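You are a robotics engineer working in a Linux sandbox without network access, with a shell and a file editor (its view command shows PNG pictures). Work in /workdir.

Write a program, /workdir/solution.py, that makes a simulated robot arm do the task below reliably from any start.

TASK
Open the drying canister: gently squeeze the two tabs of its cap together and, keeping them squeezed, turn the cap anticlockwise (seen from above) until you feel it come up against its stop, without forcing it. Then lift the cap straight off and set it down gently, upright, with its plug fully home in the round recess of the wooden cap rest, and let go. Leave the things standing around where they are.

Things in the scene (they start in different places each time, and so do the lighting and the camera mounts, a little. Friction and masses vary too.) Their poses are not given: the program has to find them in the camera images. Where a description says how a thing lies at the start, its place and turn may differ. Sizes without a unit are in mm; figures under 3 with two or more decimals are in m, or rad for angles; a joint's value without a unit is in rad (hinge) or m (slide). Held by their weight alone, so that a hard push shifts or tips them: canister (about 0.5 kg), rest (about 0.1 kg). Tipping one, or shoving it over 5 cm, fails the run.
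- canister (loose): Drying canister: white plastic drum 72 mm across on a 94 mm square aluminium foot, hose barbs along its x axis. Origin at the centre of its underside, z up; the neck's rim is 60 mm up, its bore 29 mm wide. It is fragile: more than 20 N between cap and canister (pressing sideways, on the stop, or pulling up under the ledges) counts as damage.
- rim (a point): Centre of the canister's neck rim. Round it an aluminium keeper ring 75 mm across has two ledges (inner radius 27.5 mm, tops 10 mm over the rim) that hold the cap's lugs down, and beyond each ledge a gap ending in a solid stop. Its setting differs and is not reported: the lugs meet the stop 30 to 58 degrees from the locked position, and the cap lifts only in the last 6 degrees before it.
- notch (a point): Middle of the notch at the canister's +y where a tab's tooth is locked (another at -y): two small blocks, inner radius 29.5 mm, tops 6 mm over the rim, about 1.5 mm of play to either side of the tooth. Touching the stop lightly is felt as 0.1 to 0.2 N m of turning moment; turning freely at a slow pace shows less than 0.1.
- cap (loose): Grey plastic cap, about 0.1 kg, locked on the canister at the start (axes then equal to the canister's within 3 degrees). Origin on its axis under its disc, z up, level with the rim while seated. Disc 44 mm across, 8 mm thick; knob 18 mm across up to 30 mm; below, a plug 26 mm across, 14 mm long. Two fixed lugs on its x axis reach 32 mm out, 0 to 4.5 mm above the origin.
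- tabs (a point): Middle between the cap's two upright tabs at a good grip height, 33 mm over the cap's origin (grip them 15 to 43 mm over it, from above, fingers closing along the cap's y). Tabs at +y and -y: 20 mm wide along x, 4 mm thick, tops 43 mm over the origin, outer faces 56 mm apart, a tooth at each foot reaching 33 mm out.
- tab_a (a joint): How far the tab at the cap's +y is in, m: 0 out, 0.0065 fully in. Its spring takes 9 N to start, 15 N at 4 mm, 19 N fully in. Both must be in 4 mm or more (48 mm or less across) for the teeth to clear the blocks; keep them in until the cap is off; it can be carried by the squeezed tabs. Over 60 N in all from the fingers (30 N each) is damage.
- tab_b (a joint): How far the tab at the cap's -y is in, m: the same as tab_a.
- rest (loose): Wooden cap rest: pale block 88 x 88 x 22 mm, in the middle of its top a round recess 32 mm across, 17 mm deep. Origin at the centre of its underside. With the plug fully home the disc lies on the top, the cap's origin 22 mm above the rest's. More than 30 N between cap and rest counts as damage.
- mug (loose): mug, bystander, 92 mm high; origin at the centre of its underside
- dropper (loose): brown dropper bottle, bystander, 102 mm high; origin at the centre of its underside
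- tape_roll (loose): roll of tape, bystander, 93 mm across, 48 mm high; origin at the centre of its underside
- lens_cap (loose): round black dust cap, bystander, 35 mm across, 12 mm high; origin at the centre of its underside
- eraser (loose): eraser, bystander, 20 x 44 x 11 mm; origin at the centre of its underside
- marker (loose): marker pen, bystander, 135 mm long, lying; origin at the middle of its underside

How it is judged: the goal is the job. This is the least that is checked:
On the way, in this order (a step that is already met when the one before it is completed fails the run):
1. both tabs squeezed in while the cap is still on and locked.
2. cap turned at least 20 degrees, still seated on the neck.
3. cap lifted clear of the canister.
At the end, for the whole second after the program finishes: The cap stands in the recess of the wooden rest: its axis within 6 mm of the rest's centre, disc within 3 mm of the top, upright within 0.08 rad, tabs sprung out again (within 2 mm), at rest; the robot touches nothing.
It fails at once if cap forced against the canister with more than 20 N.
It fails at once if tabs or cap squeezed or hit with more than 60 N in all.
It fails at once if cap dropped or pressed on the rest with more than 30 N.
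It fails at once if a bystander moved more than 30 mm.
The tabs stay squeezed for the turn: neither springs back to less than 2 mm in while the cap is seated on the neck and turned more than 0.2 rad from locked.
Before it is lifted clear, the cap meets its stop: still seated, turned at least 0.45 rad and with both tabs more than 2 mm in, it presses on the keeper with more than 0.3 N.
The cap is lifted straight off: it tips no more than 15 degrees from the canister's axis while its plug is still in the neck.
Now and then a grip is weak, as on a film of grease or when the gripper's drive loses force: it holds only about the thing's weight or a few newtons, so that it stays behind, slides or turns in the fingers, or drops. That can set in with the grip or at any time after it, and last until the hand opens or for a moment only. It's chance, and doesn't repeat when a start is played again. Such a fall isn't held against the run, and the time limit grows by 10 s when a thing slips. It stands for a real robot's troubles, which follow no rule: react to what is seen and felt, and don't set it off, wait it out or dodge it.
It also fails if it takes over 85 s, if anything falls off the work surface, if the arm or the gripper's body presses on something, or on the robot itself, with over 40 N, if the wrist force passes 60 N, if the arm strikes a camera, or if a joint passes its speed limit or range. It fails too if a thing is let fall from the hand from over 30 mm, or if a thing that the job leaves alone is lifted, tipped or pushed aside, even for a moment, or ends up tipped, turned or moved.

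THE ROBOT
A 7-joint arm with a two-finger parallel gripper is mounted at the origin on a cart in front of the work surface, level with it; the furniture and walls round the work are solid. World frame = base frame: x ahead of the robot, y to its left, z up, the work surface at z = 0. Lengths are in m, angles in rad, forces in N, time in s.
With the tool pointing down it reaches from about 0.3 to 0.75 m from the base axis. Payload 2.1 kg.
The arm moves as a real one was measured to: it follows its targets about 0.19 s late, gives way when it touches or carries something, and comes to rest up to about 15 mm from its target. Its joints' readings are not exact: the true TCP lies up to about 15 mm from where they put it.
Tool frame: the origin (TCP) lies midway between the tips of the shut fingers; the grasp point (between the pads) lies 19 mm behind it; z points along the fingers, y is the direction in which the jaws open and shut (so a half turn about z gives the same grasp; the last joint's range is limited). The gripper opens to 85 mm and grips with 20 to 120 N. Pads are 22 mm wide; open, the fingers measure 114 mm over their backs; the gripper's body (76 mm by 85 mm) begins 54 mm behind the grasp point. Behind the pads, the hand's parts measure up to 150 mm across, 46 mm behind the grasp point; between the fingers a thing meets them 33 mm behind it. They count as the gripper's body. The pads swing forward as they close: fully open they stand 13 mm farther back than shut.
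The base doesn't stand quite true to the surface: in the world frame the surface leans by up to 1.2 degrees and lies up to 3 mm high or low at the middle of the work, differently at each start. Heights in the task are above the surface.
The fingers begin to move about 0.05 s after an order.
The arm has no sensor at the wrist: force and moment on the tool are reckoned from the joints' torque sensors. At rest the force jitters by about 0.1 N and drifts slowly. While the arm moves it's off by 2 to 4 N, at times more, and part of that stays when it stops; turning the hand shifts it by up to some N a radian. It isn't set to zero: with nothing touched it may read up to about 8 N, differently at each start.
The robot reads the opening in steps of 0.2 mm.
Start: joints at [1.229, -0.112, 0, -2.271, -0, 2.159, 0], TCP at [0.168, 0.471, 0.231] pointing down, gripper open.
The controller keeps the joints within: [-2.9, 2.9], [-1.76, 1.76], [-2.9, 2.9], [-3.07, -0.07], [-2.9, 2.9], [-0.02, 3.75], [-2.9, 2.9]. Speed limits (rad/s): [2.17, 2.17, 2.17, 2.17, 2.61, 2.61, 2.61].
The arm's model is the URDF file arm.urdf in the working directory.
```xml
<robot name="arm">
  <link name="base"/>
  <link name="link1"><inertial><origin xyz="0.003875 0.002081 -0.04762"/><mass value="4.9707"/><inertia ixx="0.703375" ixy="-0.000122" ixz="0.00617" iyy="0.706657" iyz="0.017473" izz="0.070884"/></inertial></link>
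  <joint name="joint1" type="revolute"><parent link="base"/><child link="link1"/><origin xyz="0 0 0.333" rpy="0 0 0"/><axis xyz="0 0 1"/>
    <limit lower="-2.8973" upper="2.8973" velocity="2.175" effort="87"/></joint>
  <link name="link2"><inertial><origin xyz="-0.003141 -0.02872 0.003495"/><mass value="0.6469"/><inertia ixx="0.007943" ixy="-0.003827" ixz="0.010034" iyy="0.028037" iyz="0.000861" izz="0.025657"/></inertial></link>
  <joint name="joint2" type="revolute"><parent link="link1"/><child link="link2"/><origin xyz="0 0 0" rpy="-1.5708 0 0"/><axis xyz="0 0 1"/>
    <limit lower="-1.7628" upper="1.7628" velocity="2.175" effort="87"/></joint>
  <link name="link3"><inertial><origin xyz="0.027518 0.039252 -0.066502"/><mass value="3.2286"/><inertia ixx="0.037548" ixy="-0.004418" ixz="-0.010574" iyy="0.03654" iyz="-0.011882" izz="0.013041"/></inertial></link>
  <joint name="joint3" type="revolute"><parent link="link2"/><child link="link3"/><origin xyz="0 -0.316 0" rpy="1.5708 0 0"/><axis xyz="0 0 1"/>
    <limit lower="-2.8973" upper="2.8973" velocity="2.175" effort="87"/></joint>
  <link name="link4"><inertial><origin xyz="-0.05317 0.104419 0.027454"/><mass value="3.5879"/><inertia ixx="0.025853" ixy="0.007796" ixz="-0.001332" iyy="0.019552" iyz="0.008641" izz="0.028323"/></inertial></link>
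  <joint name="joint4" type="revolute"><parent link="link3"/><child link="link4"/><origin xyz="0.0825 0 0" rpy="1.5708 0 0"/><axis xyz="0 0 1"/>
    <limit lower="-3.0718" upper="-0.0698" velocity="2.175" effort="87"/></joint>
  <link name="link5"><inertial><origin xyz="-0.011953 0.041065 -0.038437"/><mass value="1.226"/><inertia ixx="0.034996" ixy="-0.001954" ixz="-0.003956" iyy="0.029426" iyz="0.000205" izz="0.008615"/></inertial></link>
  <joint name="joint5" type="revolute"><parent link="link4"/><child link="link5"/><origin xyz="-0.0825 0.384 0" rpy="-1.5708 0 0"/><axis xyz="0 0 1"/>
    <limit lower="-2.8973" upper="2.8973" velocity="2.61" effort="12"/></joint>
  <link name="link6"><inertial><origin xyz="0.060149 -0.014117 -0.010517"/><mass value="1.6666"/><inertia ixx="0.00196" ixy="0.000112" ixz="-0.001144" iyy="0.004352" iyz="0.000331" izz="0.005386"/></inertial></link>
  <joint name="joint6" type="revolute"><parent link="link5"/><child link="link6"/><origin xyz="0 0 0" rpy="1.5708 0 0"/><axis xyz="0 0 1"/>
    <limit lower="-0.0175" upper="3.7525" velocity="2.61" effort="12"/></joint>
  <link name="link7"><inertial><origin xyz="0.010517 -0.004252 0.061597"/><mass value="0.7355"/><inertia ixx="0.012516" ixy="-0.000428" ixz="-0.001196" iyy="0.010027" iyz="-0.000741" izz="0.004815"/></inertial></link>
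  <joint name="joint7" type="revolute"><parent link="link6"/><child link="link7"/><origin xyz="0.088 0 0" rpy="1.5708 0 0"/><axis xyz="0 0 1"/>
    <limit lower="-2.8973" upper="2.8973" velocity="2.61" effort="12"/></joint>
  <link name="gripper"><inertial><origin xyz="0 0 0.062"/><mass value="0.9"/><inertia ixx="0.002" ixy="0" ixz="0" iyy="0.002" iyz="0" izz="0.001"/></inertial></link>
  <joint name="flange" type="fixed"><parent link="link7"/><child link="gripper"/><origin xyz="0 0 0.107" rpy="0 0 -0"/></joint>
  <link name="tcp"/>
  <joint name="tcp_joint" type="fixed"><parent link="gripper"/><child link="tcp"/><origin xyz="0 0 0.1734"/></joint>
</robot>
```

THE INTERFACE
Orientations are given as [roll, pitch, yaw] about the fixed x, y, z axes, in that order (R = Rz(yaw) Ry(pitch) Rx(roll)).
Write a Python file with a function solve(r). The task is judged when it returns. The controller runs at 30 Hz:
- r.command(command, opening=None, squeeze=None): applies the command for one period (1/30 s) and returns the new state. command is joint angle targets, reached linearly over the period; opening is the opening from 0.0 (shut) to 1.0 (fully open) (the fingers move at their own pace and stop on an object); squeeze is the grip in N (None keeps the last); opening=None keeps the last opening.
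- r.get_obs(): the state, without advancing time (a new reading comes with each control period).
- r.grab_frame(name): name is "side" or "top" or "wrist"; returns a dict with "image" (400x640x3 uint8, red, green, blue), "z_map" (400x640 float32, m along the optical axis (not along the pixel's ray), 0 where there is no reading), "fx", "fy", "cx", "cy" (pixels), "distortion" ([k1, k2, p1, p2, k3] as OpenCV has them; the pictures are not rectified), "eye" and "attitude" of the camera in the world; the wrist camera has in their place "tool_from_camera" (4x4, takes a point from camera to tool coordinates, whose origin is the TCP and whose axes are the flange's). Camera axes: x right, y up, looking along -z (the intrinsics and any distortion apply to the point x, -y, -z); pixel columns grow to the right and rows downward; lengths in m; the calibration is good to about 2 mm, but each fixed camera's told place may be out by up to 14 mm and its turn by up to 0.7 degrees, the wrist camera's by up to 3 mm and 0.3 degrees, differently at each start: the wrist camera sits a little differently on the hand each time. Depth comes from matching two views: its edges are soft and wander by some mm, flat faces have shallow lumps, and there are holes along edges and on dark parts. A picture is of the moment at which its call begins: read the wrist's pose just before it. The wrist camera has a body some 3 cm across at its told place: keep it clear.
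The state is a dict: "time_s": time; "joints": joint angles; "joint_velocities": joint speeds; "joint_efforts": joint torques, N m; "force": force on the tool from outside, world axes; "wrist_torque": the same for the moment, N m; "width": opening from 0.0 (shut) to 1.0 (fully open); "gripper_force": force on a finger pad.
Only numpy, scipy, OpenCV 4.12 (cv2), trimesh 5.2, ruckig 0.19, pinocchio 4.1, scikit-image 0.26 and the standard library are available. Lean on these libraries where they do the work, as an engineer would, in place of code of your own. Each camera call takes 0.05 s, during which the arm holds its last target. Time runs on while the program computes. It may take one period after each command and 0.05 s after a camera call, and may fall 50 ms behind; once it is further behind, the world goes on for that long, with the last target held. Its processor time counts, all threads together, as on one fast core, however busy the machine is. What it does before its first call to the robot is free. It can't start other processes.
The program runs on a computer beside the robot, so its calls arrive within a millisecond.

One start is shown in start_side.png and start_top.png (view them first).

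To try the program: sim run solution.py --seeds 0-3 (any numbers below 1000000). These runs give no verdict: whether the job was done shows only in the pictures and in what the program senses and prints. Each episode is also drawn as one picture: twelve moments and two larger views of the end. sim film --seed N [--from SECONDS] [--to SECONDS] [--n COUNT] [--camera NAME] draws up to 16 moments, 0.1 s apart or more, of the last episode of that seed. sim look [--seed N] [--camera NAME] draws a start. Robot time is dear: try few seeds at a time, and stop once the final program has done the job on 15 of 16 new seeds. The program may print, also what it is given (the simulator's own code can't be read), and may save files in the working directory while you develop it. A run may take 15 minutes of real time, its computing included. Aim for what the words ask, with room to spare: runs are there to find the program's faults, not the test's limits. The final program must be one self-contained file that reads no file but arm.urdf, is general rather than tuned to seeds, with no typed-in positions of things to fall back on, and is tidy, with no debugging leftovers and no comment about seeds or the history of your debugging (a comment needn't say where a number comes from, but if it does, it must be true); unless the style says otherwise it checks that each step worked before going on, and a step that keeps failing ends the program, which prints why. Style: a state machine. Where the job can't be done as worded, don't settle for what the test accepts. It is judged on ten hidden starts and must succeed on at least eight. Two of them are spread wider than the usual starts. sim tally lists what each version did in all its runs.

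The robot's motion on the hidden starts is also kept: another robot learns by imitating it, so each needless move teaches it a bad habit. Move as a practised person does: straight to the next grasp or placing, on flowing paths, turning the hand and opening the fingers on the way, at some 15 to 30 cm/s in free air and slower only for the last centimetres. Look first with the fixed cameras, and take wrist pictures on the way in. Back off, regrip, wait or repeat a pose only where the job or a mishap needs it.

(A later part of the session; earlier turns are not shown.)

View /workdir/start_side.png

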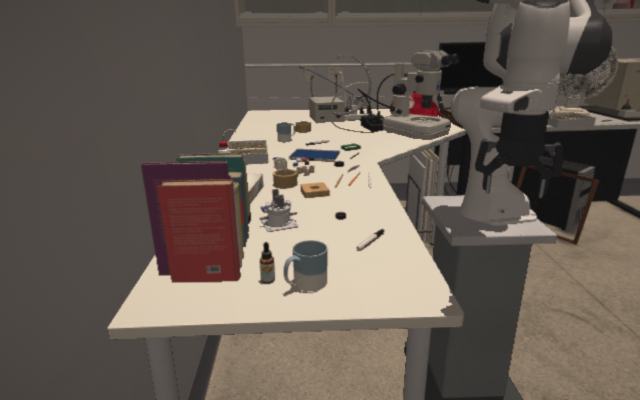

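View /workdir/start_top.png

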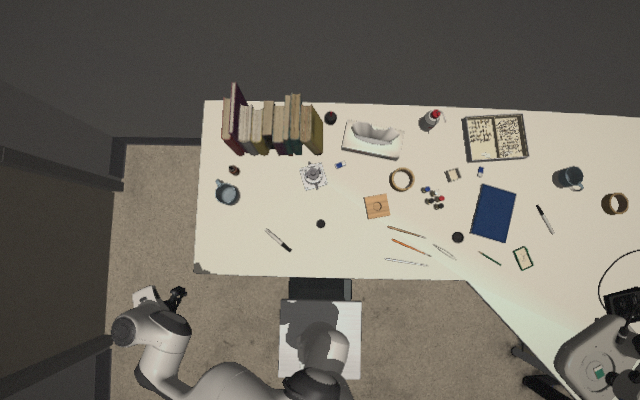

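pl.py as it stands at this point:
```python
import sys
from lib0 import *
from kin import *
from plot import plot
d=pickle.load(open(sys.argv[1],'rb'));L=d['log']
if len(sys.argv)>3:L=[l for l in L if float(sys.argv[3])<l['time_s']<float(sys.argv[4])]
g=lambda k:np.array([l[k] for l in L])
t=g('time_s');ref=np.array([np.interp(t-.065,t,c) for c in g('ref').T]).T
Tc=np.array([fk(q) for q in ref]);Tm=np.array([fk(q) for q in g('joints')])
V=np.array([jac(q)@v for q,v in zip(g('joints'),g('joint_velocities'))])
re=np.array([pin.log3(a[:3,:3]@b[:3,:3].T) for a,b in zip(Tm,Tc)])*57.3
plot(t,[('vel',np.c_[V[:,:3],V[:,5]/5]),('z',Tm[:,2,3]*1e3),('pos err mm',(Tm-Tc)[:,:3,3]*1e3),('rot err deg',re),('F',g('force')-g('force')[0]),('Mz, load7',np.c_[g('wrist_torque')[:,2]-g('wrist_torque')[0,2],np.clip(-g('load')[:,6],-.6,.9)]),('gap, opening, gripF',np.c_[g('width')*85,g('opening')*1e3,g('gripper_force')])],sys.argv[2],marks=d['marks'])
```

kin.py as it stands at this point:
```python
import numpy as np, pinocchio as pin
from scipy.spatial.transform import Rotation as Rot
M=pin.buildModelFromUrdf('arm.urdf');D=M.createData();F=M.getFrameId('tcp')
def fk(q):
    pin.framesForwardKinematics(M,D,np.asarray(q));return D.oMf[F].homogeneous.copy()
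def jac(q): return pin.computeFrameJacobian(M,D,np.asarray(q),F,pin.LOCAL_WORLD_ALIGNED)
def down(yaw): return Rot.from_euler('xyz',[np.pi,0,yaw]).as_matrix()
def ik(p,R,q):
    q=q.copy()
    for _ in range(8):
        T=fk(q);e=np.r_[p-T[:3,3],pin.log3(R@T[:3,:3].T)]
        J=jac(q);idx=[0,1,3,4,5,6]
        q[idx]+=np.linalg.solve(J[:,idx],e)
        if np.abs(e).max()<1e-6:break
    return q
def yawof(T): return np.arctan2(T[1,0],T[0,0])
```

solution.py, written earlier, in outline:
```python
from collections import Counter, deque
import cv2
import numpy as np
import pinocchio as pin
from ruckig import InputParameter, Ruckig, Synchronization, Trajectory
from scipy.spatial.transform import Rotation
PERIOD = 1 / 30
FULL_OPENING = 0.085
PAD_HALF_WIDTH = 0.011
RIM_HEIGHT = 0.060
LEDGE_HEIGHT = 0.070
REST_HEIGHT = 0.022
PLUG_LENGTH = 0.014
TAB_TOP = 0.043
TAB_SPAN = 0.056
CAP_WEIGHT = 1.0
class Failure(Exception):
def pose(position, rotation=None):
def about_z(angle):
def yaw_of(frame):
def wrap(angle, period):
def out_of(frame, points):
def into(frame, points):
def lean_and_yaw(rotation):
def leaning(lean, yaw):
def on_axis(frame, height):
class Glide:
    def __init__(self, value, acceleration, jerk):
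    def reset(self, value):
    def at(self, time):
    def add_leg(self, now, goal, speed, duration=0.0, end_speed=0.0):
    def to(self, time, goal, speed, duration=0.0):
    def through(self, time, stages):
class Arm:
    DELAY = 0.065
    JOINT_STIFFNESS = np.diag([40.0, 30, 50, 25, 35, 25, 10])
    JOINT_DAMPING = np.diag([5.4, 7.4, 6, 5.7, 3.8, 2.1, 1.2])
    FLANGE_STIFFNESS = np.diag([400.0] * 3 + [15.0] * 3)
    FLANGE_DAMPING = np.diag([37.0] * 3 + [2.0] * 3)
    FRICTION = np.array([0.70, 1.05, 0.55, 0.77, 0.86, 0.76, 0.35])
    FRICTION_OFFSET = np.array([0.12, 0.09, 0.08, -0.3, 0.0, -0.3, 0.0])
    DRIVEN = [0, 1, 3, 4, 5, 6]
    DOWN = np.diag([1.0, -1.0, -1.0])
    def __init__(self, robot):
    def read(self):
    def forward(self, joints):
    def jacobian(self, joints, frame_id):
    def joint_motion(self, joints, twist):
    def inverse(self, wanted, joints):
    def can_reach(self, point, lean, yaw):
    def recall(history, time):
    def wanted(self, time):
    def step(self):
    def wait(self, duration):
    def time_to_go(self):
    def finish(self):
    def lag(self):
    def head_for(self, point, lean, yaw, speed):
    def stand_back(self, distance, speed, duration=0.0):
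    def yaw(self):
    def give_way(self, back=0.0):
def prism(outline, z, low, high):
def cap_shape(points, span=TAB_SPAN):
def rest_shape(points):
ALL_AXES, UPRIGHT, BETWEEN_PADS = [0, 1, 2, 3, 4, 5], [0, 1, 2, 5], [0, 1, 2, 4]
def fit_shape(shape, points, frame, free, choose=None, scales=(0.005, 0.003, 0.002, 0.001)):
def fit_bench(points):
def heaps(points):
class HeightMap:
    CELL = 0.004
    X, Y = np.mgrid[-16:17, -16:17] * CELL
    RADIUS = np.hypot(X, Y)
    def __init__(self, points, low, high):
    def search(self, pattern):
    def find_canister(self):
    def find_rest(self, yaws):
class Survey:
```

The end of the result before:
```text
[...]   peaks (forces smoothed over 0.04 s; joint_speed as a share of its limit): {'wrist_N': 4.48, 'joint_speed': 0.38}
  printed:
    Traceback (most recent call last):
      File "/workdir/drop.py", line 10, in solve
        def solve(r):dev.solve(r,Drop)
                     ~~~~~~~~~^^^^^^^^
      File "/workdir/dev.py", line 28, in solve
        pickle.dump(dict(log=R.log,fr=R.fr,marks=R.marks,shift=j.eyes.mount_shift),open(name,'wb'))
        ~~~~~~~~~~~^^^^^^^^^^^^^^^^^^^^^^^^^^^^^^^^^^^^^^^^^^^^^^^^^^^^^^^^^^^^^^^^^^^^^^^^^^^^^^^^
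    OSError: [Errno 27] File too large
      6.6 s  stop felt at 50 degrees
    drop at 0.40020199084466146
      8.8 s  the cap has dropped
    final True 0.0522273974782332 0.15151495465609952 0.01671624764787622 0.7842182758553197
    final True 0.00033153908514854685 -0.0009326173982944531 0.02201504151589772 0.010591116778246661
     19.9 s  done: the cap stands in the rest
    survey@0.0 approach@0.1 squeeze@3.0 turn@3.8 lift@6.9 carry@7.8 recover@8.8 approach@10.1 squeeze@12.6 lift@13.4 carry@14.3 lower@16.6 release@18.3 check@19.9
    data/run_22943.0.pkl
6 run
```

```bash
cd /workdir; python pl.py data/run_22822.1.pkl m0.png 17 25; cat > t3.py <<'E'
from solution import *
import pickle,sys
np.set_printoptions(suppress=True,linewidth=200,precision=2)
class R:
    def get_obs(s):return s.o
    def grab_frame(s,n):return s.f
r=R();d=pickle.load(open('data/run_22822.1.pkl','rb'))
_,r.o,r.f=d['fr'][0];e=Eyes(Arm(r));e.mount_shift=d['shift'];pl=Survey(e.from_above())
_,r.o,r.f=d['fr'][4];seat=e.from_wrist().search_seated_cap(pl.cap[:3,3]);pl.anchor(seat);print(pl.rest[:3,3]*1e3,np.degrees(yaw_of(pl.rest)))
ims=[];rest=None
for _,r.o,r.f in d['fr']:
    if r.o['time_s']<18.3:continue
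    v=e.from_wrist();a=v.search_rest(pl.rest);b=v.rest(rest) if rest is not None else a;h=v.held_cap(pose([0,0,.015],Arm.DOWN),.0416)
    if b is not None:rest=b
    f=lambda x:None if x is None else (x[:3,3]*1e3,np.degrees(yaw_of(x)).round(1).item())
    print(round(r.o['time_s'],2),v.tool[:3,3]*1e3,f(a),f(b),f(h));ims.append(cv2.resize(r.f['image'][...,::-1],None,fx=.7,fy=.7))
cv2.imwrite('m.png',np.vstack([np.hstack(ims[i:i+4]) for i in (0,4,8)]))
E
python t3.py; sim film --seed 26 --from 17.6 --to 20 --n 12 --camera wrist
```

View /workdir/m0.png

View /workdir/m.png

```text
[ 551.51 -132.58    5.58] -15.020396648302848
19.27 [568.24   3.15 104.56] (array([558.35, -76.21,   7.27]), -20.1) (array([558.35, -76.21,   7.27]), -20.1) (array([-0.94,  0.09, 14.47]), 0.0)
19.59 [559.96 -72.34  96.87] (array([ 540.23, -135.32,    6.03]), -13.1) (array([551.75, -88.7 ,   6.48]), -17.5) (array([-0.74,  0.02, 14.46]), 0.0)
19.91 [555.99 -99.76  90.14] (array([ 539.96, -135.05,    5.72]), -13.7) None (array([-0.82,  0.11, 14.35]), 0.0)
20.16 [551.4  -88.92  74.98] (array([ 539.99, -134.73,    5.93]), -14.0) None (array([-0.73,  0.11, 14.42]), 0.0)
20.64 [552.48 -87.88  56.23] (array([ 539.62, -134.51,    5.78]), -13.1) (array([ 547.74, -104.39,    6.04]), -16.0) (array([-0.65,  0.05, 14.27]), 0.0)
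21.36 [549.85 -87.06  90.22] (array([ 540.17, -135.19,    5.94]), -14.0) (array([ 543.46, -119.75,    6.13]), -14.3) (array([-0.78, -0.01, 14.36]), 0.0)
21.68 [547.78 -92.42  83.78] (array([ 539.94, -134.63,    5.97]), -12.9) (array([ 539.99, -134.55,    6.04]), -13.3) (array([-0.73,  0.13, 14.4 ]), 0.0)
22.12 [ 537.92 -134.82   81.95] None (array([ 538.01, -134.91,    5.54]), -11.7) (array([-0.86,  0.07, 14.44]), 0.0)
22.38 [ 537.47 -134.75   71.12] None (array([ 538.11, -134.86,    5.62]), -12.0) (array([-0.67,  0.03, 14.38]), 0.0)
23.43 [ 538.25 -134.47   41.51] None (array([ 537.73, -134.53,    5.45]), -11.9) (array([-0.71,  0.08, 14.37]), 0.0)
25.01 [ 536.65 -133.61   97.18] None (array([ 538.55, -135.48,    5.69]), -11.8) None
picture: /workdir/pics/part_0_26.png
Traceback (most recent call last):
  File "/workdir/t3.py", line 17, in <module>
    cv2.imwrite('m.png',np.vstack([np.hstack(ims[i:i+4]) for i in (0,4,8)]))
                        ~~~~~~~~~^^^^^^^^^^^^^^^^^^^^^^^^^^^^^^^^^^^^^^^^^^
ValueError: all the input array dimensions except for the concatenation axis must match exactly, but along dimension 1, the array at index 0 has size 1792 and the array at index 2 has size 1344
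```

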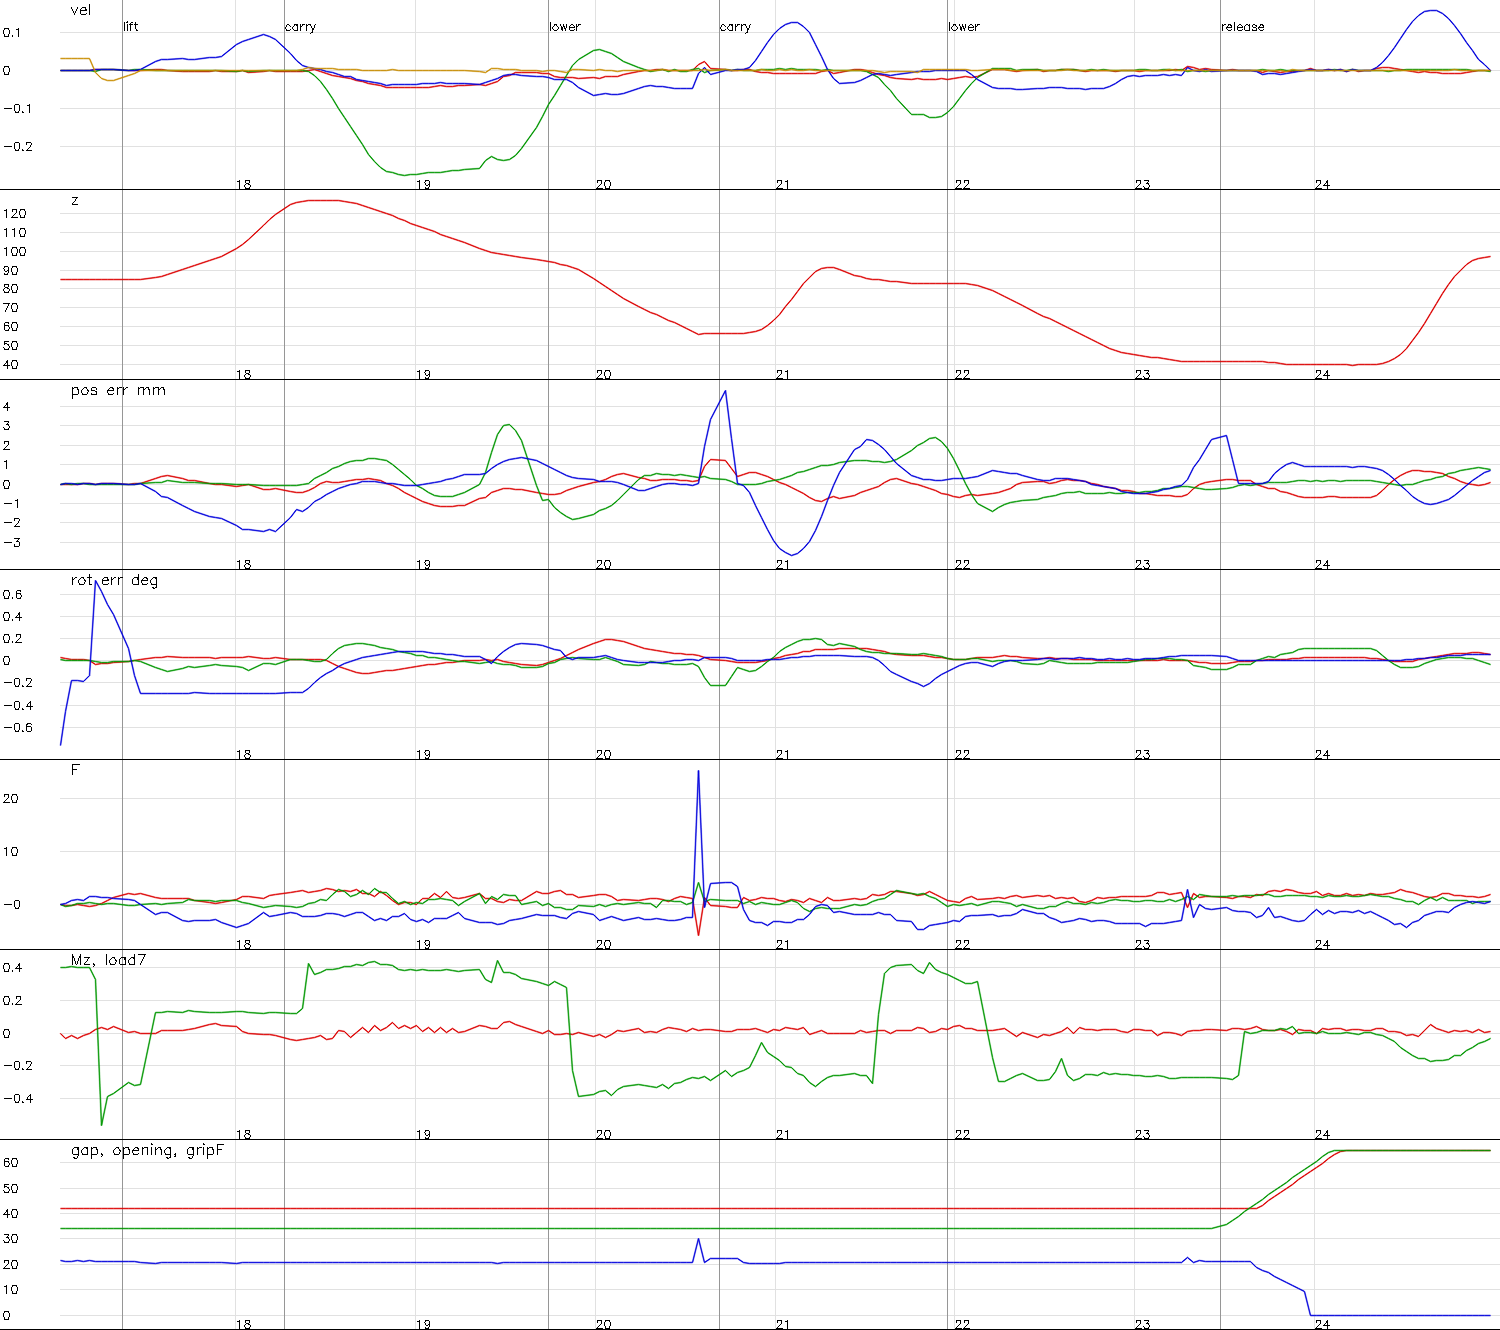

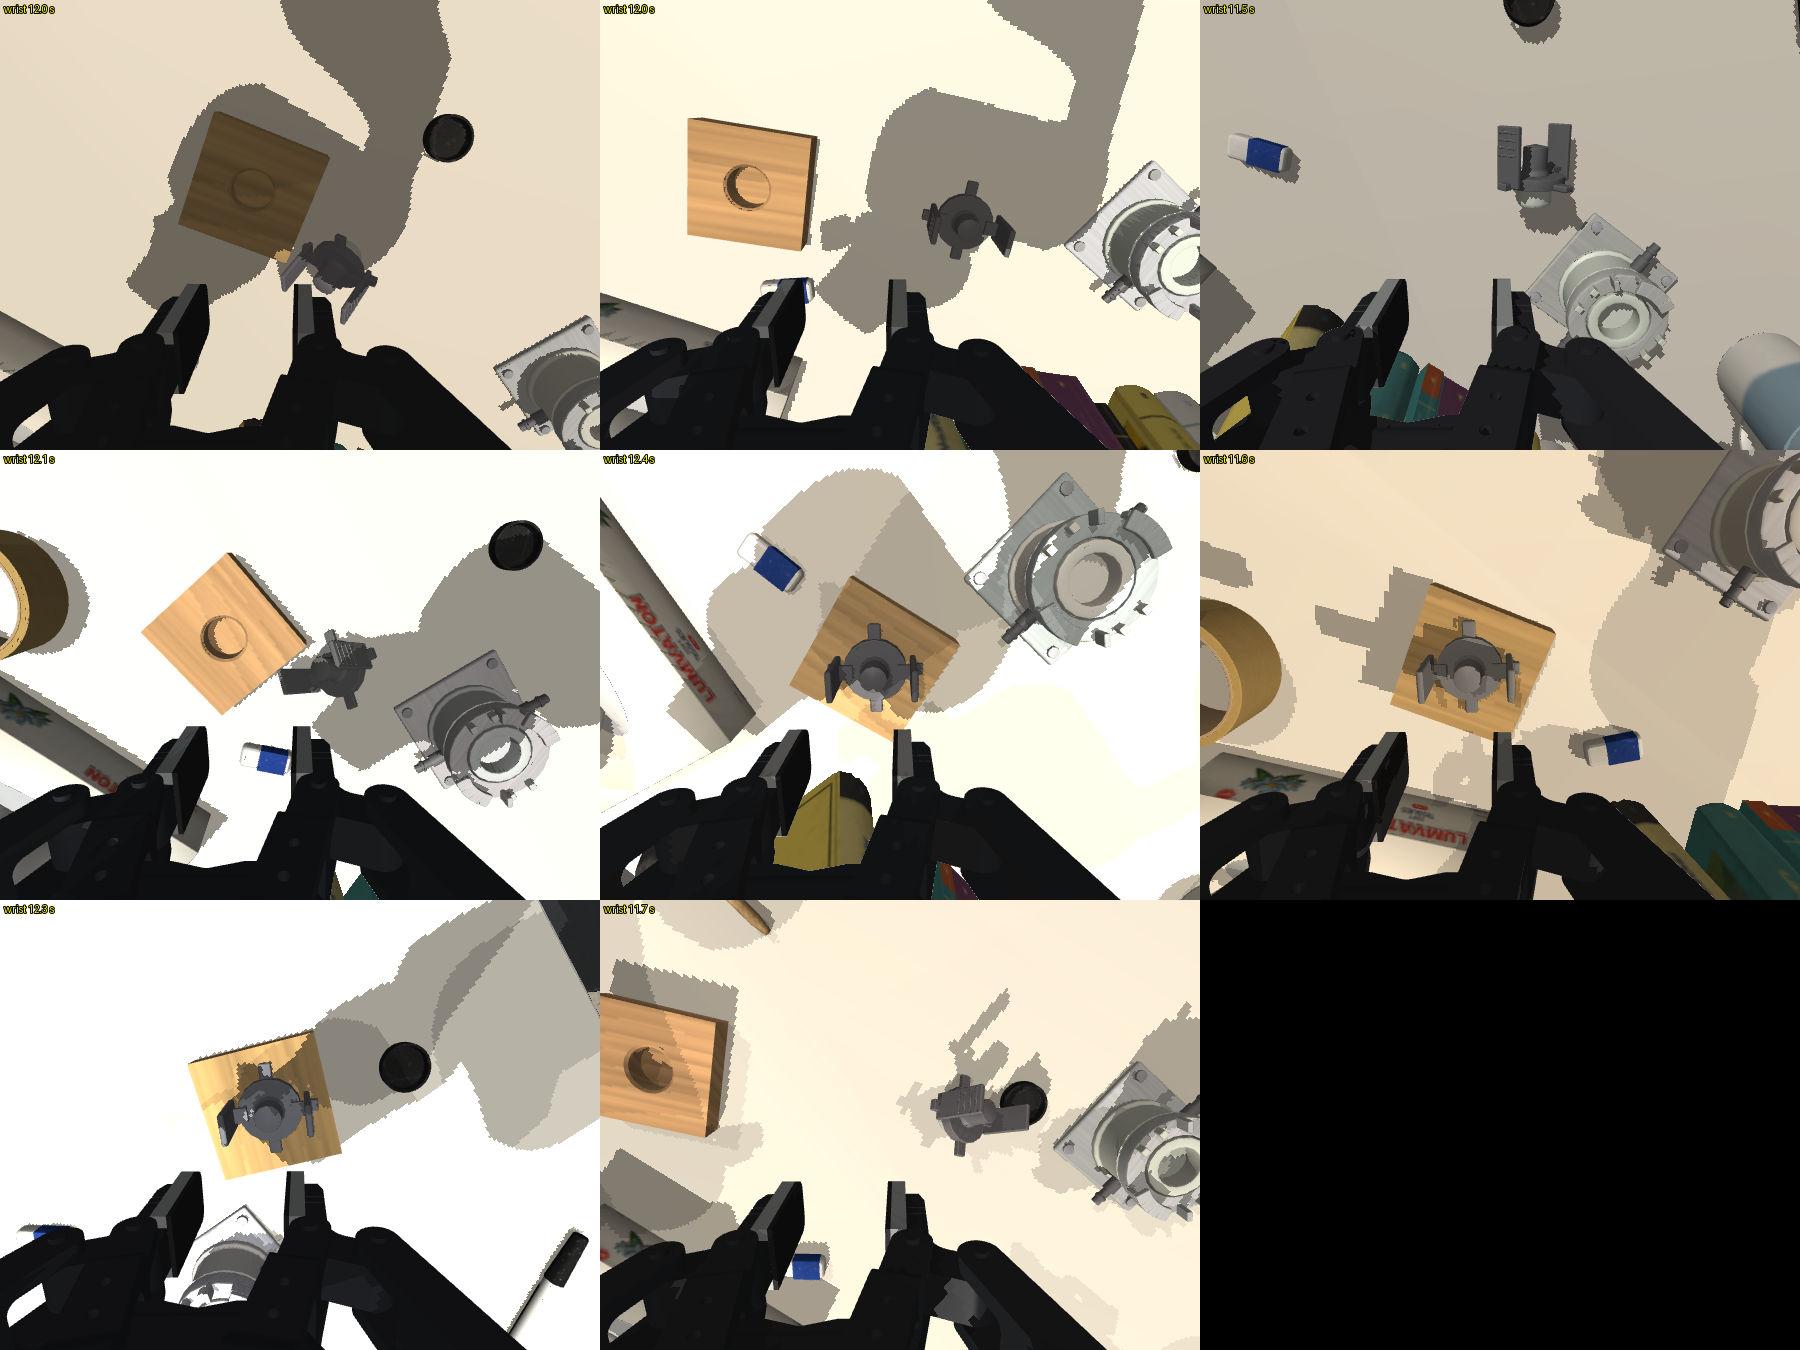

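View /workdir/pics/part_0_26.png

```bash
cd /workdir; cat > t4.py <<'E'
import pickle,glob,numpy as np
from kin import *
for p in sorted(glob.glob('data/run_*'))[2:]:
    try:d=pickle.load(open(p,'rb'))
    except Exception:continue
    L=d['log'];m=d['marks']
    t=np.array([l['time_s'] for l in L]);ref=np.array([np.interp(t-.065,t,c) for c in np.array([l['ref'] for l in L]).T]).T
    for (t0,n),(t1,_) in zip(m,m[1:]):
        if n=='lift':
            k=np.nonzero((t>t0)&(t<=t1))[0];e=np.array([(fk(ref[i])-fk(L[i]['joints']))[2,3] for i in k])*1e3
            F=np.array([L[i]['force'][2] for i in k]);print(p,e[::3].round(1),(F-F[0]).min().round(1))
E
python t4.py
```

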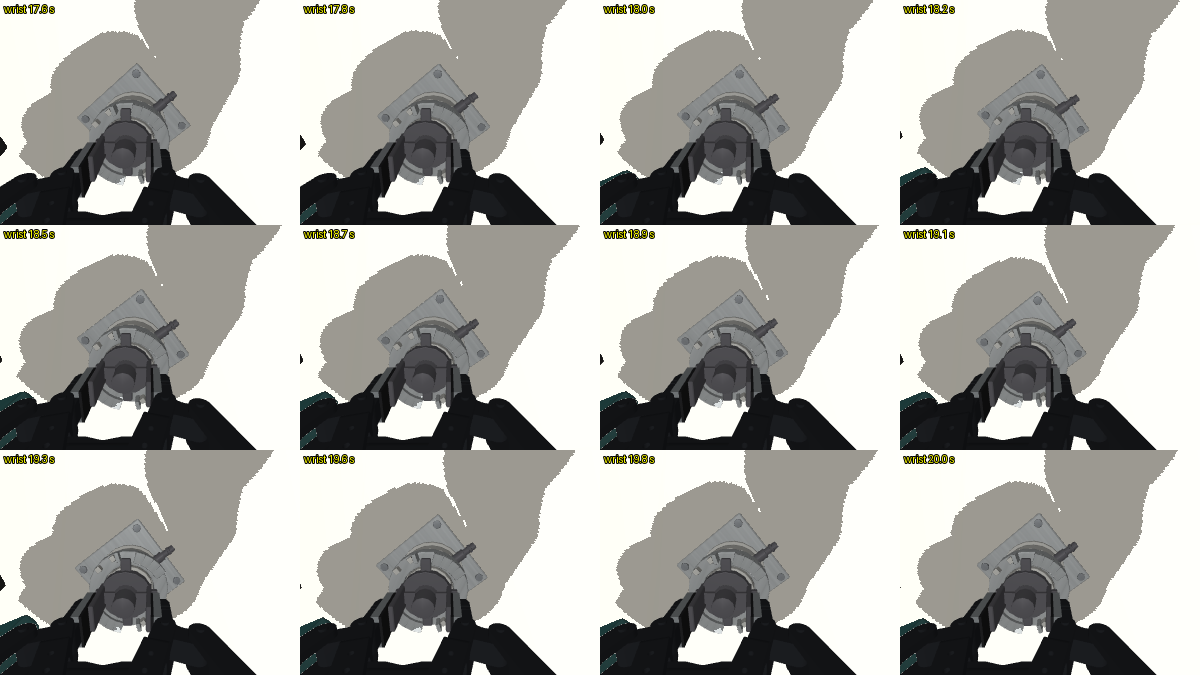

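```text
data/run_22403.1.pkl [-0.   0.5  1.   1.4  1.8  1.9] -3.4
data/run_22406.4.pkl [0.  0.4 0.4 0.5 0.9 1. ] -1.6
data/run_22406.6.pkl [0.  0.3 0.6 0.9 1.3 1.3] -2.2
data/run_22407.4.pkl [0.  0.4 0.7 0.9 1.2 1.3] -2.8
data/run_22448.7.pkl [-0.   0.4  0.8  1.1  1.5  1.4] -1.3
data/run_22449.5.pkl [0.  0.5 0.9 1.2 1.6 1.6] -3.1
data/run_22457.3.pkl [0.  0.5 0.7 0.9 1.2 1.2] -0.4
data/run_22458.0.pkl [0.  0.4 0.7 1.  1.4 1.5] -2.3
data/run_22470.7.pkl [0.  0.5 1.1 1.4 1.7 1.7] -1.7
data/run_22479.8.pkl [0.  0.3 0.5 0.8 1.2 1.3] -2.9
data/run_22480.3.pkl [0.  0.4 0.7 0.9 1.3 1.3] -1.9
data/run_22482.1.pkl [-0.   0.4  0.5  0.6  1.   1. ] -0.8
data/run_22492.9.pkl [0.  0.4 0.5 0.6 1.  1.1] -0.9
data/run_22503.2.pkl [-0.   0.6  1.1  1.6  2.   1.9] -0.9
data/run_22504.9.pkl [-0.   0.5  1.   1.3  1.6  1.6] -1.6
data/run_22511.6.pkl [0.  0.4 1.  1.5 1.9 1.9] -3.1
data/run_22606.7.pkl [0.  0.4 0.4 0.6 1.1 1.4] -2.8
data/run_22607.1.pkl [0.  0.3 0.6 0.9 1.3 1.6] -2.1
data/run_22612.1.pkl [-0.   0.3  0.8  1.3  1.7  2. ] -2.9
data/run_22612.2.pkl [-0.   0.4  0.8  1.1  1.6  1.9] -2.7
data/run_22626.4.pkl [0.  0.4 1.  1.5 2.  2.3] -3.9
data/run_22630.3.pkl [0.  0.5 1.  1.4 1.8 2. ] -1.5
data/run_22631.6.pkl [0.  0.4 0.9 1.2 1.5 1.8] -1.1
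data/run_22633.8.pkl [0.  0.5 0.8 1.2 1.6 2. ] -1.6
data/run_22822.1.pkl [-0.   0.4 -0.6 -1.5 -1.4 -1.1 -1.3 -1.6 -1.6 -1.5 -1.3] -1.9
data/run_22822.1.pkl [0.  0.4 1.1 1.7 2.2 2.4] -5.2
data/run_22862.8.pkl [0.  0.4 1.1 1.6 2.1 2.3] -3.5
data/run_22897.9.pkl [0.  0.5 0.8 1.1 1.4 1.8] -3.0
data/run_22903.1.pkl [-0.   0.4  0.6  0.9  1.3  1.7] -1.6
```

```bash
cd /workdir; cat > t5.py <<'E'
from solution import *
import pickle,sys,glob
np.set_printoptions(suppress=True,linewidth=200,precision=2)
class R:
    def get_obs(s):return s.o
    def grab_frame(s,n):return s.f
r=R();ims=[]
def sides(v,cap):
    x,y,z=into(cap,v.around(on_axis(cap,.005),.04)).T
    rad,b=np.hypot(x,y),np.degrees(np.arctan2(y,x));o=[]
    for sg in (1,-1):
        ring=(rad>.030)&(rad<.036)&(z>-.003)&(z<.013)&(sg*x*into(cap,v.camera[:3,3])[0]>0)&(abs(wrap(b,180))<72)
        T=np.arange(-8,70,.25);a=wrap(b[ring]-T[:,None],180);tall=((a>-62)&(a<-14))|((a>7)&(a<12.5))
        g=np.sum(tall==(z[ring]>.008),1);o+=[T[g==g.max()].mean(),g.max()/ring.sum(),ring.sum()]
    return np.array(o)
for p in sorted(glob.glob('data/run_*'))[2:]:
    try:d=pickle.load(open(p,'rb'))
    except Exception:continue
    m=dict((n,t) for t,n in d['marks'][::-1]);fr=d['fr'][1:]
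    _,r.o,r.f=fr[0];e=Eyes(Arm(r));e.mount_shift=d['shift'];o=[]
    if 'hold' in m:continue
    _,r.o,r.f=[x for x in fr if x[1]['time_s']<m['squeeze']][-1];v=e.from_wrist();c0=v.search_seated_cap(v.tool[:3,3]-[0,0,.04])
    for x in ([x for x in fr if x[1]['time_s']>=m['turn']][0],[x for x in fr if x[1]['time_s']<m['lift']][-1]):
        _,r.o,r.f=x;v=e.from_wrist();h=v.held_cap(pose([0,0,.015],Arm.DOWN),.0416);o.append(sides(v,v.tool@h)[[0,3]])
        if len(o)==1:o.append(into(v.tool,c0[:3,3])*1e3);o.append(h[:3,3]*1e3)
    print(p[9:16],*o,sides(v,v.tool@h)[4:])
    ims.append(cv2.resize(cv2.convertScaleAbs(r.f['image'][170:400,190:360,::-1],alpha=1.5),None,fx=2,fy=2,interpolation=cv2.INTER_CUBIC))
cv2.imwrite('m.png',np.vstack([np.hstack(ims[i:i+5]) for i in (0,5,10)]))
E
python t5.py
```

View /workdir/m.png

```text
22403.1 [42.   41.75] [-0.13 -0.23 13.56] [-0.26  0.44 13.75] [1.25 2.12] [  0.78 684.  ]
22406.4 [43.5  42.38] [-0.39 -0.05 13.17] [-1.48  0.32 13.32] [1.25 3.38] [  0.79 772.  ]
22406.6 [41.75 40.  ] [ 0.22  0.28 13.96] [-1.07  0.49 14.17] [0.5 2.5] [  0.77 725.  ]
22407.4 [44.25 41.75] [ 0.02 -0.37 14.19] [-0.84  0.27 14.52] [0.5  2.75] [  0.77 696.  ]
22448.7 [29.12 28.38] [-0.13  0.06 13.83] [-1.08  0.5  14.  ] [ 0.75 -1.25] [  0.75 740.  ]
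22449.5 [37.5 37.5] [ 0.32 -0.36 14.12] [-0.09  0.37 14.4 ] [1.25 2.25] [  0.76 710.  ]
22457.3 [31.75 28.88] [ 0.02  0.27 14.45] [-0.14  0.24 14.65] [0.88 2.38] [  0.8 541. ]
22458.0 [35.5  34.75] [ 0.22 -0.46 13.83] [-0.41  0.19 13.95] [1.38 0.5 ] [  0.75 804.  ]
22470.7 [47.25 47.38] [ 0.12 -0.5  14.08] [-0.7   0.39 14.37] [1.12 2.75] [  0.75 811.  ]
22479.8 [49.5  48.25] [ 0.07 -0.4  13.85] [-1.15  0.37 14.37] [1.  3.5] [  0.75 763.  ]
22480.3 [33. 31.] [-0.04  0.02 14.42] [-0.59  0.63 14.6 ] [ 1.25 -2.5 ] [  0.75 779.  ]
22482.1 [31.5  30.25] [ 0.15 -0.23 14.66] [-0.68  0.43 14.83] [0.5 3. ] [  0.8 686. ]
22492.9 [49.5 48.5] [-0.37 -0.11 14.16] [-0.74  0.37 14.2 ] [0.5 2. ] [  0.82 689.  ]
22503.2 [32.25 31.5 ] [ 0.18 -0.25 14.16] [-0.51  0.44 14.47] [0.62 3.  ] [  0.81 714.  ]
22504.9 [34.25 32.5 ] [-0.14  0.05 13.9 ] [-0.92  0.35 14.14] [0.25 2.88] [  0.75 757.  ]
22511.6 [46.75 42.25] [ 0.06  0.37 13.75] [-0.94  0.52 14.06] [1.25 2.5 ] [  0.79 647.  ]
22606.7 [39.25 37.25] [ 0.05  0.17 14.85] [-0.47  0.31 15.22] [0.5  2.38] [  0.82 624.  ]
22607.1 [57.88 54.75] [ 0.11 -0.08 14.22] [-0.45  0.44 14.3 ] [0.5 0.5] [  0.81 738.  ]
22612.1 [41.5  38.25] [-0.34  0.13 14.5 ] [-1.17  0.49 14.8 ] [-0.25  1.75] [  0.78 721.  ]
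22612.2 [55.62 53.88] [-0.5  -0.12 14.68] [-0.87  0.36 14.89] [0.25 3.12] [  0.79 770.  ]
22626.4 [33.   30.12] [ 0.    0.46 14.62] [-1.08  0.27 14.93] [0.75 2.75] [  0.75 648.  ]
22630.3 [44.25 43.25] [-0.57  0.42 14.8 ] [-0.45  0.3  14.95] [0.25 1.5 ] [  0.82 585.  ]
22631.6 [38.5  38.75] [ 0.36  0.24 14.65] [ 0.12  0.45 14.95] [1.25 2.5 ] [  0.8 634. ]
22633.8 [57.25 55.38] [-0.65 -0.07 14.74] [-0.67  0.43 14.89] [2.   5.75] [  0.82 746.  ]
22822.1 [48.   46.88] [-0.49 -0.14 14.27] [-0.62  0.08 14.42] [0.25 2.5 ] [  0.77 729.  ]
22897.9 [59.25 55.5 ] [-0.29  0.18 14.53] [-0.84  0.73 15.04] [1.62 3.75] [  0.8 764. ]
22903.1 [47.5  45.25] [ 0.03  0.36 14.25] [-0.75  0.49 14.62] [1.75 1.75] [  0.77 703.  ]
```

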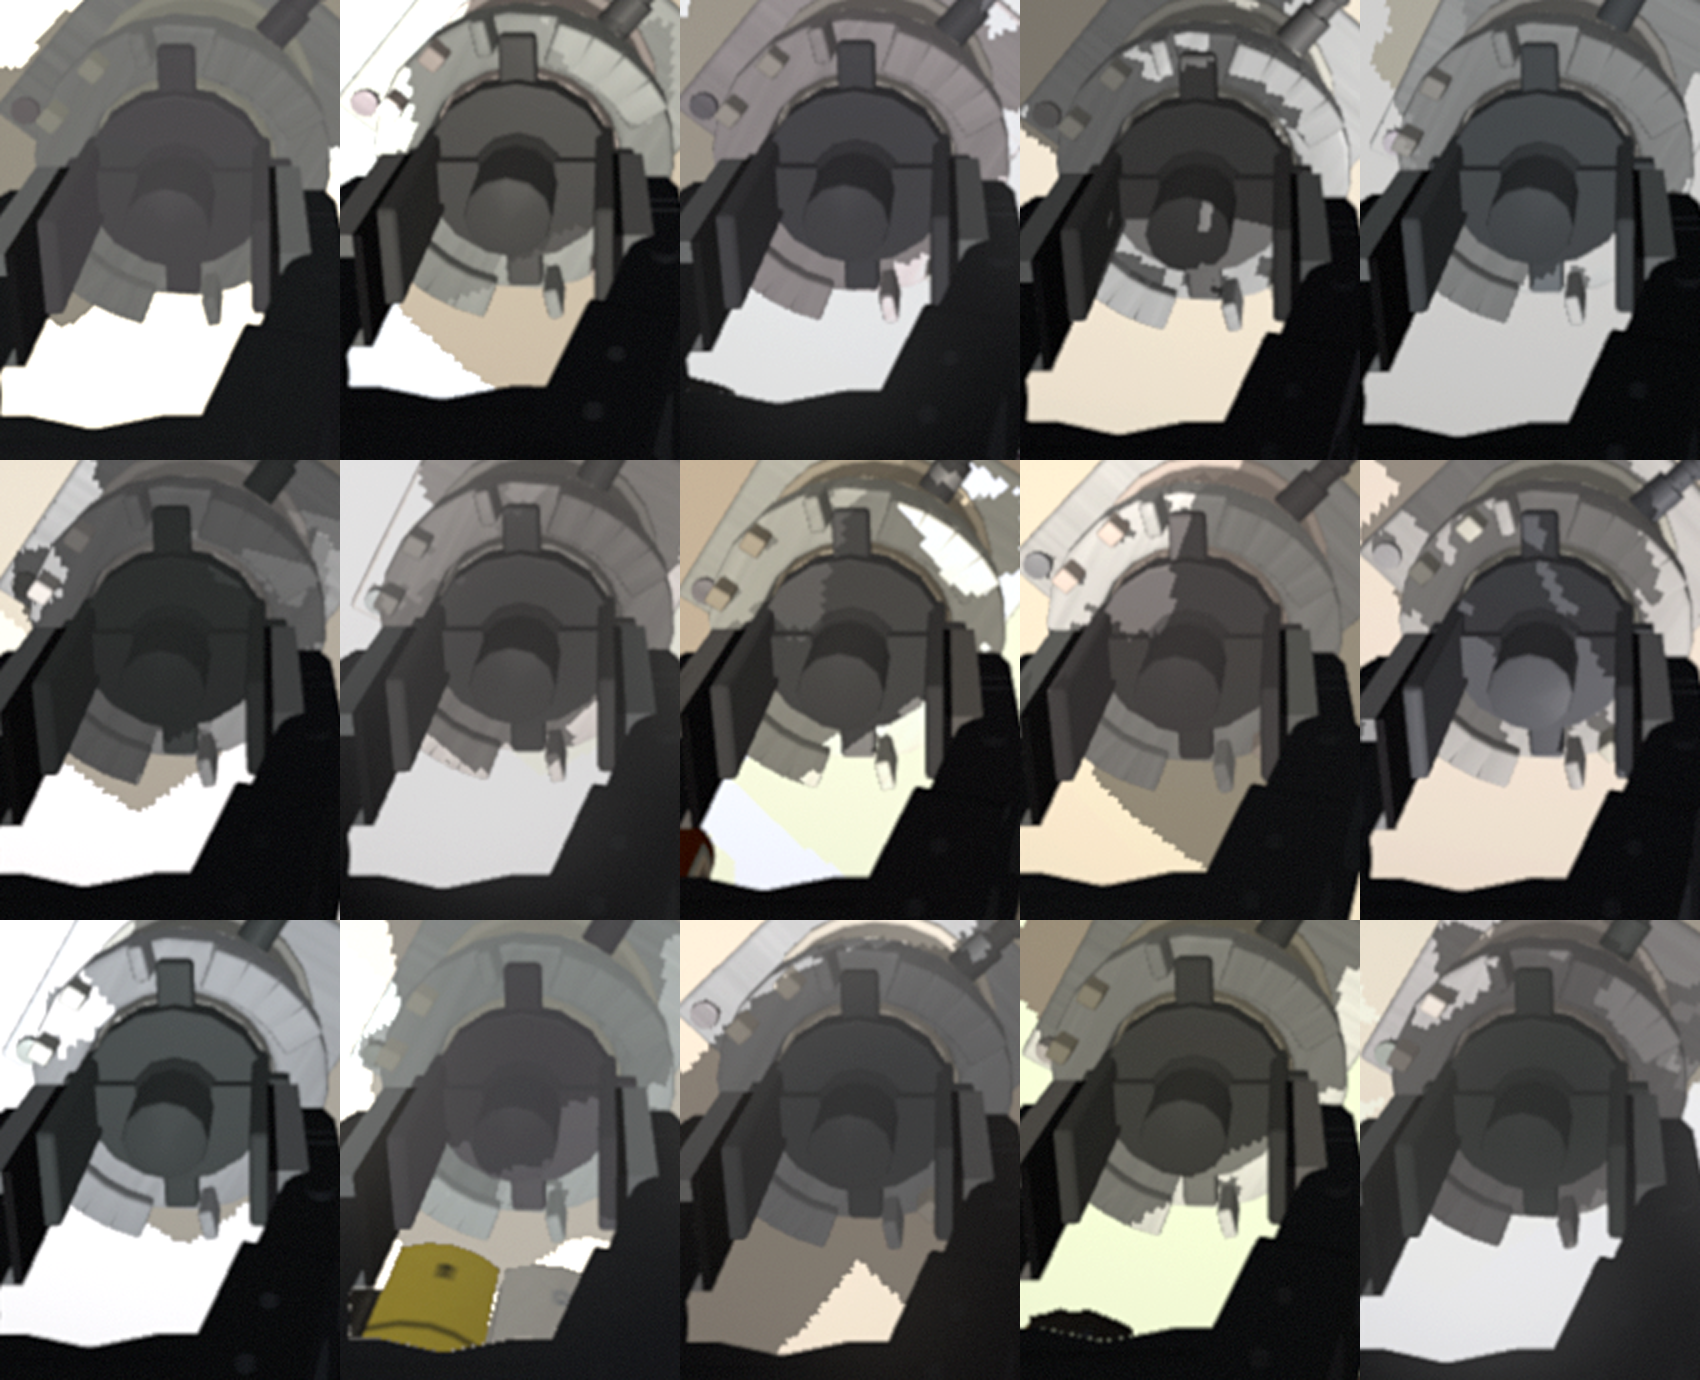

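```bash
cd /workdir; cat > t6.py <<'E'
from solution import *
import pickle,sys,glob
np.set_printoptions(suppress=True,linewidth=200,precision=2)
class R:
    def get_obs(s):return s.o
    def grab_frame(s,n):return s.f
r=R();DD=[]
for p in sorted(glob.glob('data/run_*'))[2:]:
    try:d=pickle.load(open(p,'rb'))
    except Exception:continue
    m=dict((n,t) for t,n in d['marks'][::-1]);fr=d['fr'][1:]
    DD.append((d['shift'],[x for x in fr if x[1]['time_s']<m['squeeze']][-1],[x for x in fr if x[1]['time_s']>=m['turn']][0],fr[0]))
_,r.o,r.f=DD[0][1];e=Eyes(Arm(r))
for st in (2.5,3.5,5,8):
    WristView.around.__defaults__=(1,st);o=[]
    for sh,a,b,_ in DD:
        e.mount_shift=sh;_,r.o,r.f=a;v=e.from_wrist();c=v.search_seated_cap(v.tool[:3,3]-[0,0,.04])
        if c is None:print('none');continue
        c6=v.cap(c)
        _,r.o,r.f=b;v=e.from_wrist();h=v.held_cap(pose([0,0,.015],Arm.DOWN),.0416)
        o.append([*into(v.tool,c[:3,3])*1e3,*into(v.tool,c6[:3,3])[:2]*1e3,*(v.tool[:3,:3].T@c6[:3,2])[:2]*57.3,*h[:3,3]*1e3,h[0,2]*57.3,wrap(yaw_of(c)-yaw_of(v.tool),np.pi)*57.3])
    print(st,np.mean(o,0),'\n   ',np.std(o,0))
E
python t6.py
```

```text
2.5 [-0.06 -0.4  14.22 -0.15 -0.24  0.3   0.04 -0.74  0.17 14.5   0.95  0.1 ] 
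    [0.31 0.93 0.4  0.29 0.87 0.21 0.16 0.34 0.19 0.45 0.25 0.62]
3.5 [-0.07 -0.08 14.22 -0.16 -0.02  0.32  0.07 -0.72  0.35 14.48  0.83  0.09] 
    [0.26 0.38 0.4  0.28 0.35 0.17 0.15 0.34 0.14 0.45 0.28 0.32]
5 [-0.07 -0.   14.23 -0.16  0.01  0.29  0.01 -0.69  0.4  14.47  0.78 -0.03] 
    [0.27 0.28 0.4  0.29 0.35 0.14 0.16 0.36 0.13 0.43 0.24 0.3 ]
8 [-0.02  0.05 14.21 -0.07  0.01  0.15  0.02 -0.62  0.38 14.46  0.67 -0.06] 
    [0.27 0.34 0.41 0.28 0.37 0.13 0.16 0.35 0.13 0.42 0.21 0.26]
```

```bash
cd /workdir; cat > t7.py <<'E'
from solution import *
import pickle,glob,time,sys
np.set_printoptions(suppress=True,linewidth=200,precision=2)
class R:
    def get_obs(s):return s.o
    def grab_frame(s,n):return s.f
r=R()
for p in sorted(glob.glob('data/run_226*'))+['data/run_22897.9.pkl','data/run_22903.1.pkl']:
    d=pickle.load(open(p,'rb'));_,r.o,r.f=d['fr'][0];e=Eyes(Arm(r));e.mount_shift=d['shift'];pl=Survey(e.from_above())
    _,r.o,r.f=d['fr'][4];seat=e.from_wrist().search_seated_cap(pl.cap[:3,3]);pl.anchor(seat)
    _,r.o,r.f=d['fr'][-1];a=Arm(r);v=e.from_wrist()
    c=v.search_fallen_cap(v.tool[:3,3]*[1,1,0]+[0,0,.03],seat,pl.rest)
    if c is None:continue
    lean,yaw=lean_and_yaw(c);pt=on_axis(c,.015);yaw=a.yaw()+wrap(yaw-a.yaw(),np.pi);print(p,pt,lean,seat[:3,3])
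    if np.linalg.norm(lean)<.2:continue
    for y in (yaw,yaw-np.pi,yaw+np.pi):
        q=a.reference;mx=0
        for x in np.linspace(np.r_[a.tool[:3,3],a.lean.goal,a.turn.goal],np.r_[pt,lean,y],20):
            q0,q=q,a.inverse(pose(x[:3],leaning(x[3:5],x[5])@a.DOWN),q);mx=max(mx,abs(q-q0)[:6].max())
        print('   ',round(y,2),a.can_reach(pt,lean,y),round(pl.room([pt],lean,[y]),3),q,round(mx*20,2))
E
python t7.py
```

```text
data/run_22607.1.pkl [ 0.58 -0.06  0.04] [0.75 0.14] [0.58 0.08 0.07]
    0.99 True 0.002 [-0.36  0.74  0.   -1.66  0.67  1.86 -1.72] 0.98
    -2.15 True 0.002 [-0.36  0.74  0.   -1.65  0.66  1.85  1.42] 0.95
    4.13 False 0.002 [-0.36  0.74  0.   -1.66  0.67  1.86 -4.86] 1.01
data/run_22612.1.pkl [0.6  0.03 0.04] [-0.02 -0.03] [0.59 0.19 0.07]
data/run_22612.2.pkl [0.57 0.   0.04] [0.34 0.66] [0.58 0.26 0.07]
    0.33 True 0.034 [-0.12  0.97 -0.   -1.18  0.24  1.44 -0.51] 1.8
    -2.81 True 0.026 [-0.12  0.97 -0.   -1.17  0.23  1.44  2.63] 1.8
    3.47 False 0.026 [-0.12  0.97 -0.   -1.18  0.24  1.45 -3.65] 1.79
data/run_22626.4.pkl [ 0.63 -0.11  0.05] [-0.02 -0.04] [0.53 0.08 0.07]
data/run_22630.3.pkl [ 0.66 -0.05  0.04] [-0.03 -0.01] [ 0.52 -0.01  0.07]
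data/run_22631.6.pkl [ 0.49 -0.08  0.04] [-0.44 -0.69] [0.45 0.07 0.07]
    0.23 True 0.016 [-0.07  0.21  0.   -2.59 -2.41  2.61  2.04] 6.79
    -2.91 False 0.016 [-0.07  0.21  0.   -2.59 -2.42  2.61  5.19] 6.96
    3.37 True 0.016 [-0.07  0.21  0.   -2.59 -2.4   2.6  -1.1 ] 6.63
data/run_22633.8.pkl [ 0.47 -0.06  0.04] [ 0.   -0.04] [0.59 0.04 0.07]
data/run_22897.9.pkl [ 0.45 -0.09  0.04] [-0.67  0.31] [0.48 0.03 0.07]
    0.36 True -0.01 [ 0.1   0.41  0.   -2.21 -0.72  2.06  0.26] 1.05
    -2.78 False -0.01 [ 0.1   0.41  0.   -2.21 -0.72  2.06  3.41] 1.05
    3.51 False -0.01 [ 0.1   0.41  0.   -2.21 -0.71  2.05 -2.88] 1.05
data/run_22903.1.pkl [0.54 0.14 0.04] [-0.77  0.19] [0.52 0.27 0.07]
    0.49 True -0.012 [ 0.5   0.76 -0.   -1.61 -0.56  1.74  0.28] 1.2
    -2.65 False -0.012 [ 0.5   0.75 -0.   -1.61 -0.56  1.74  3.43] 1.2
    3.63 False -0.012 [ 0.5   0.76 -0.   -1.61 -0.56  1.74 -2.86] 1.21
```

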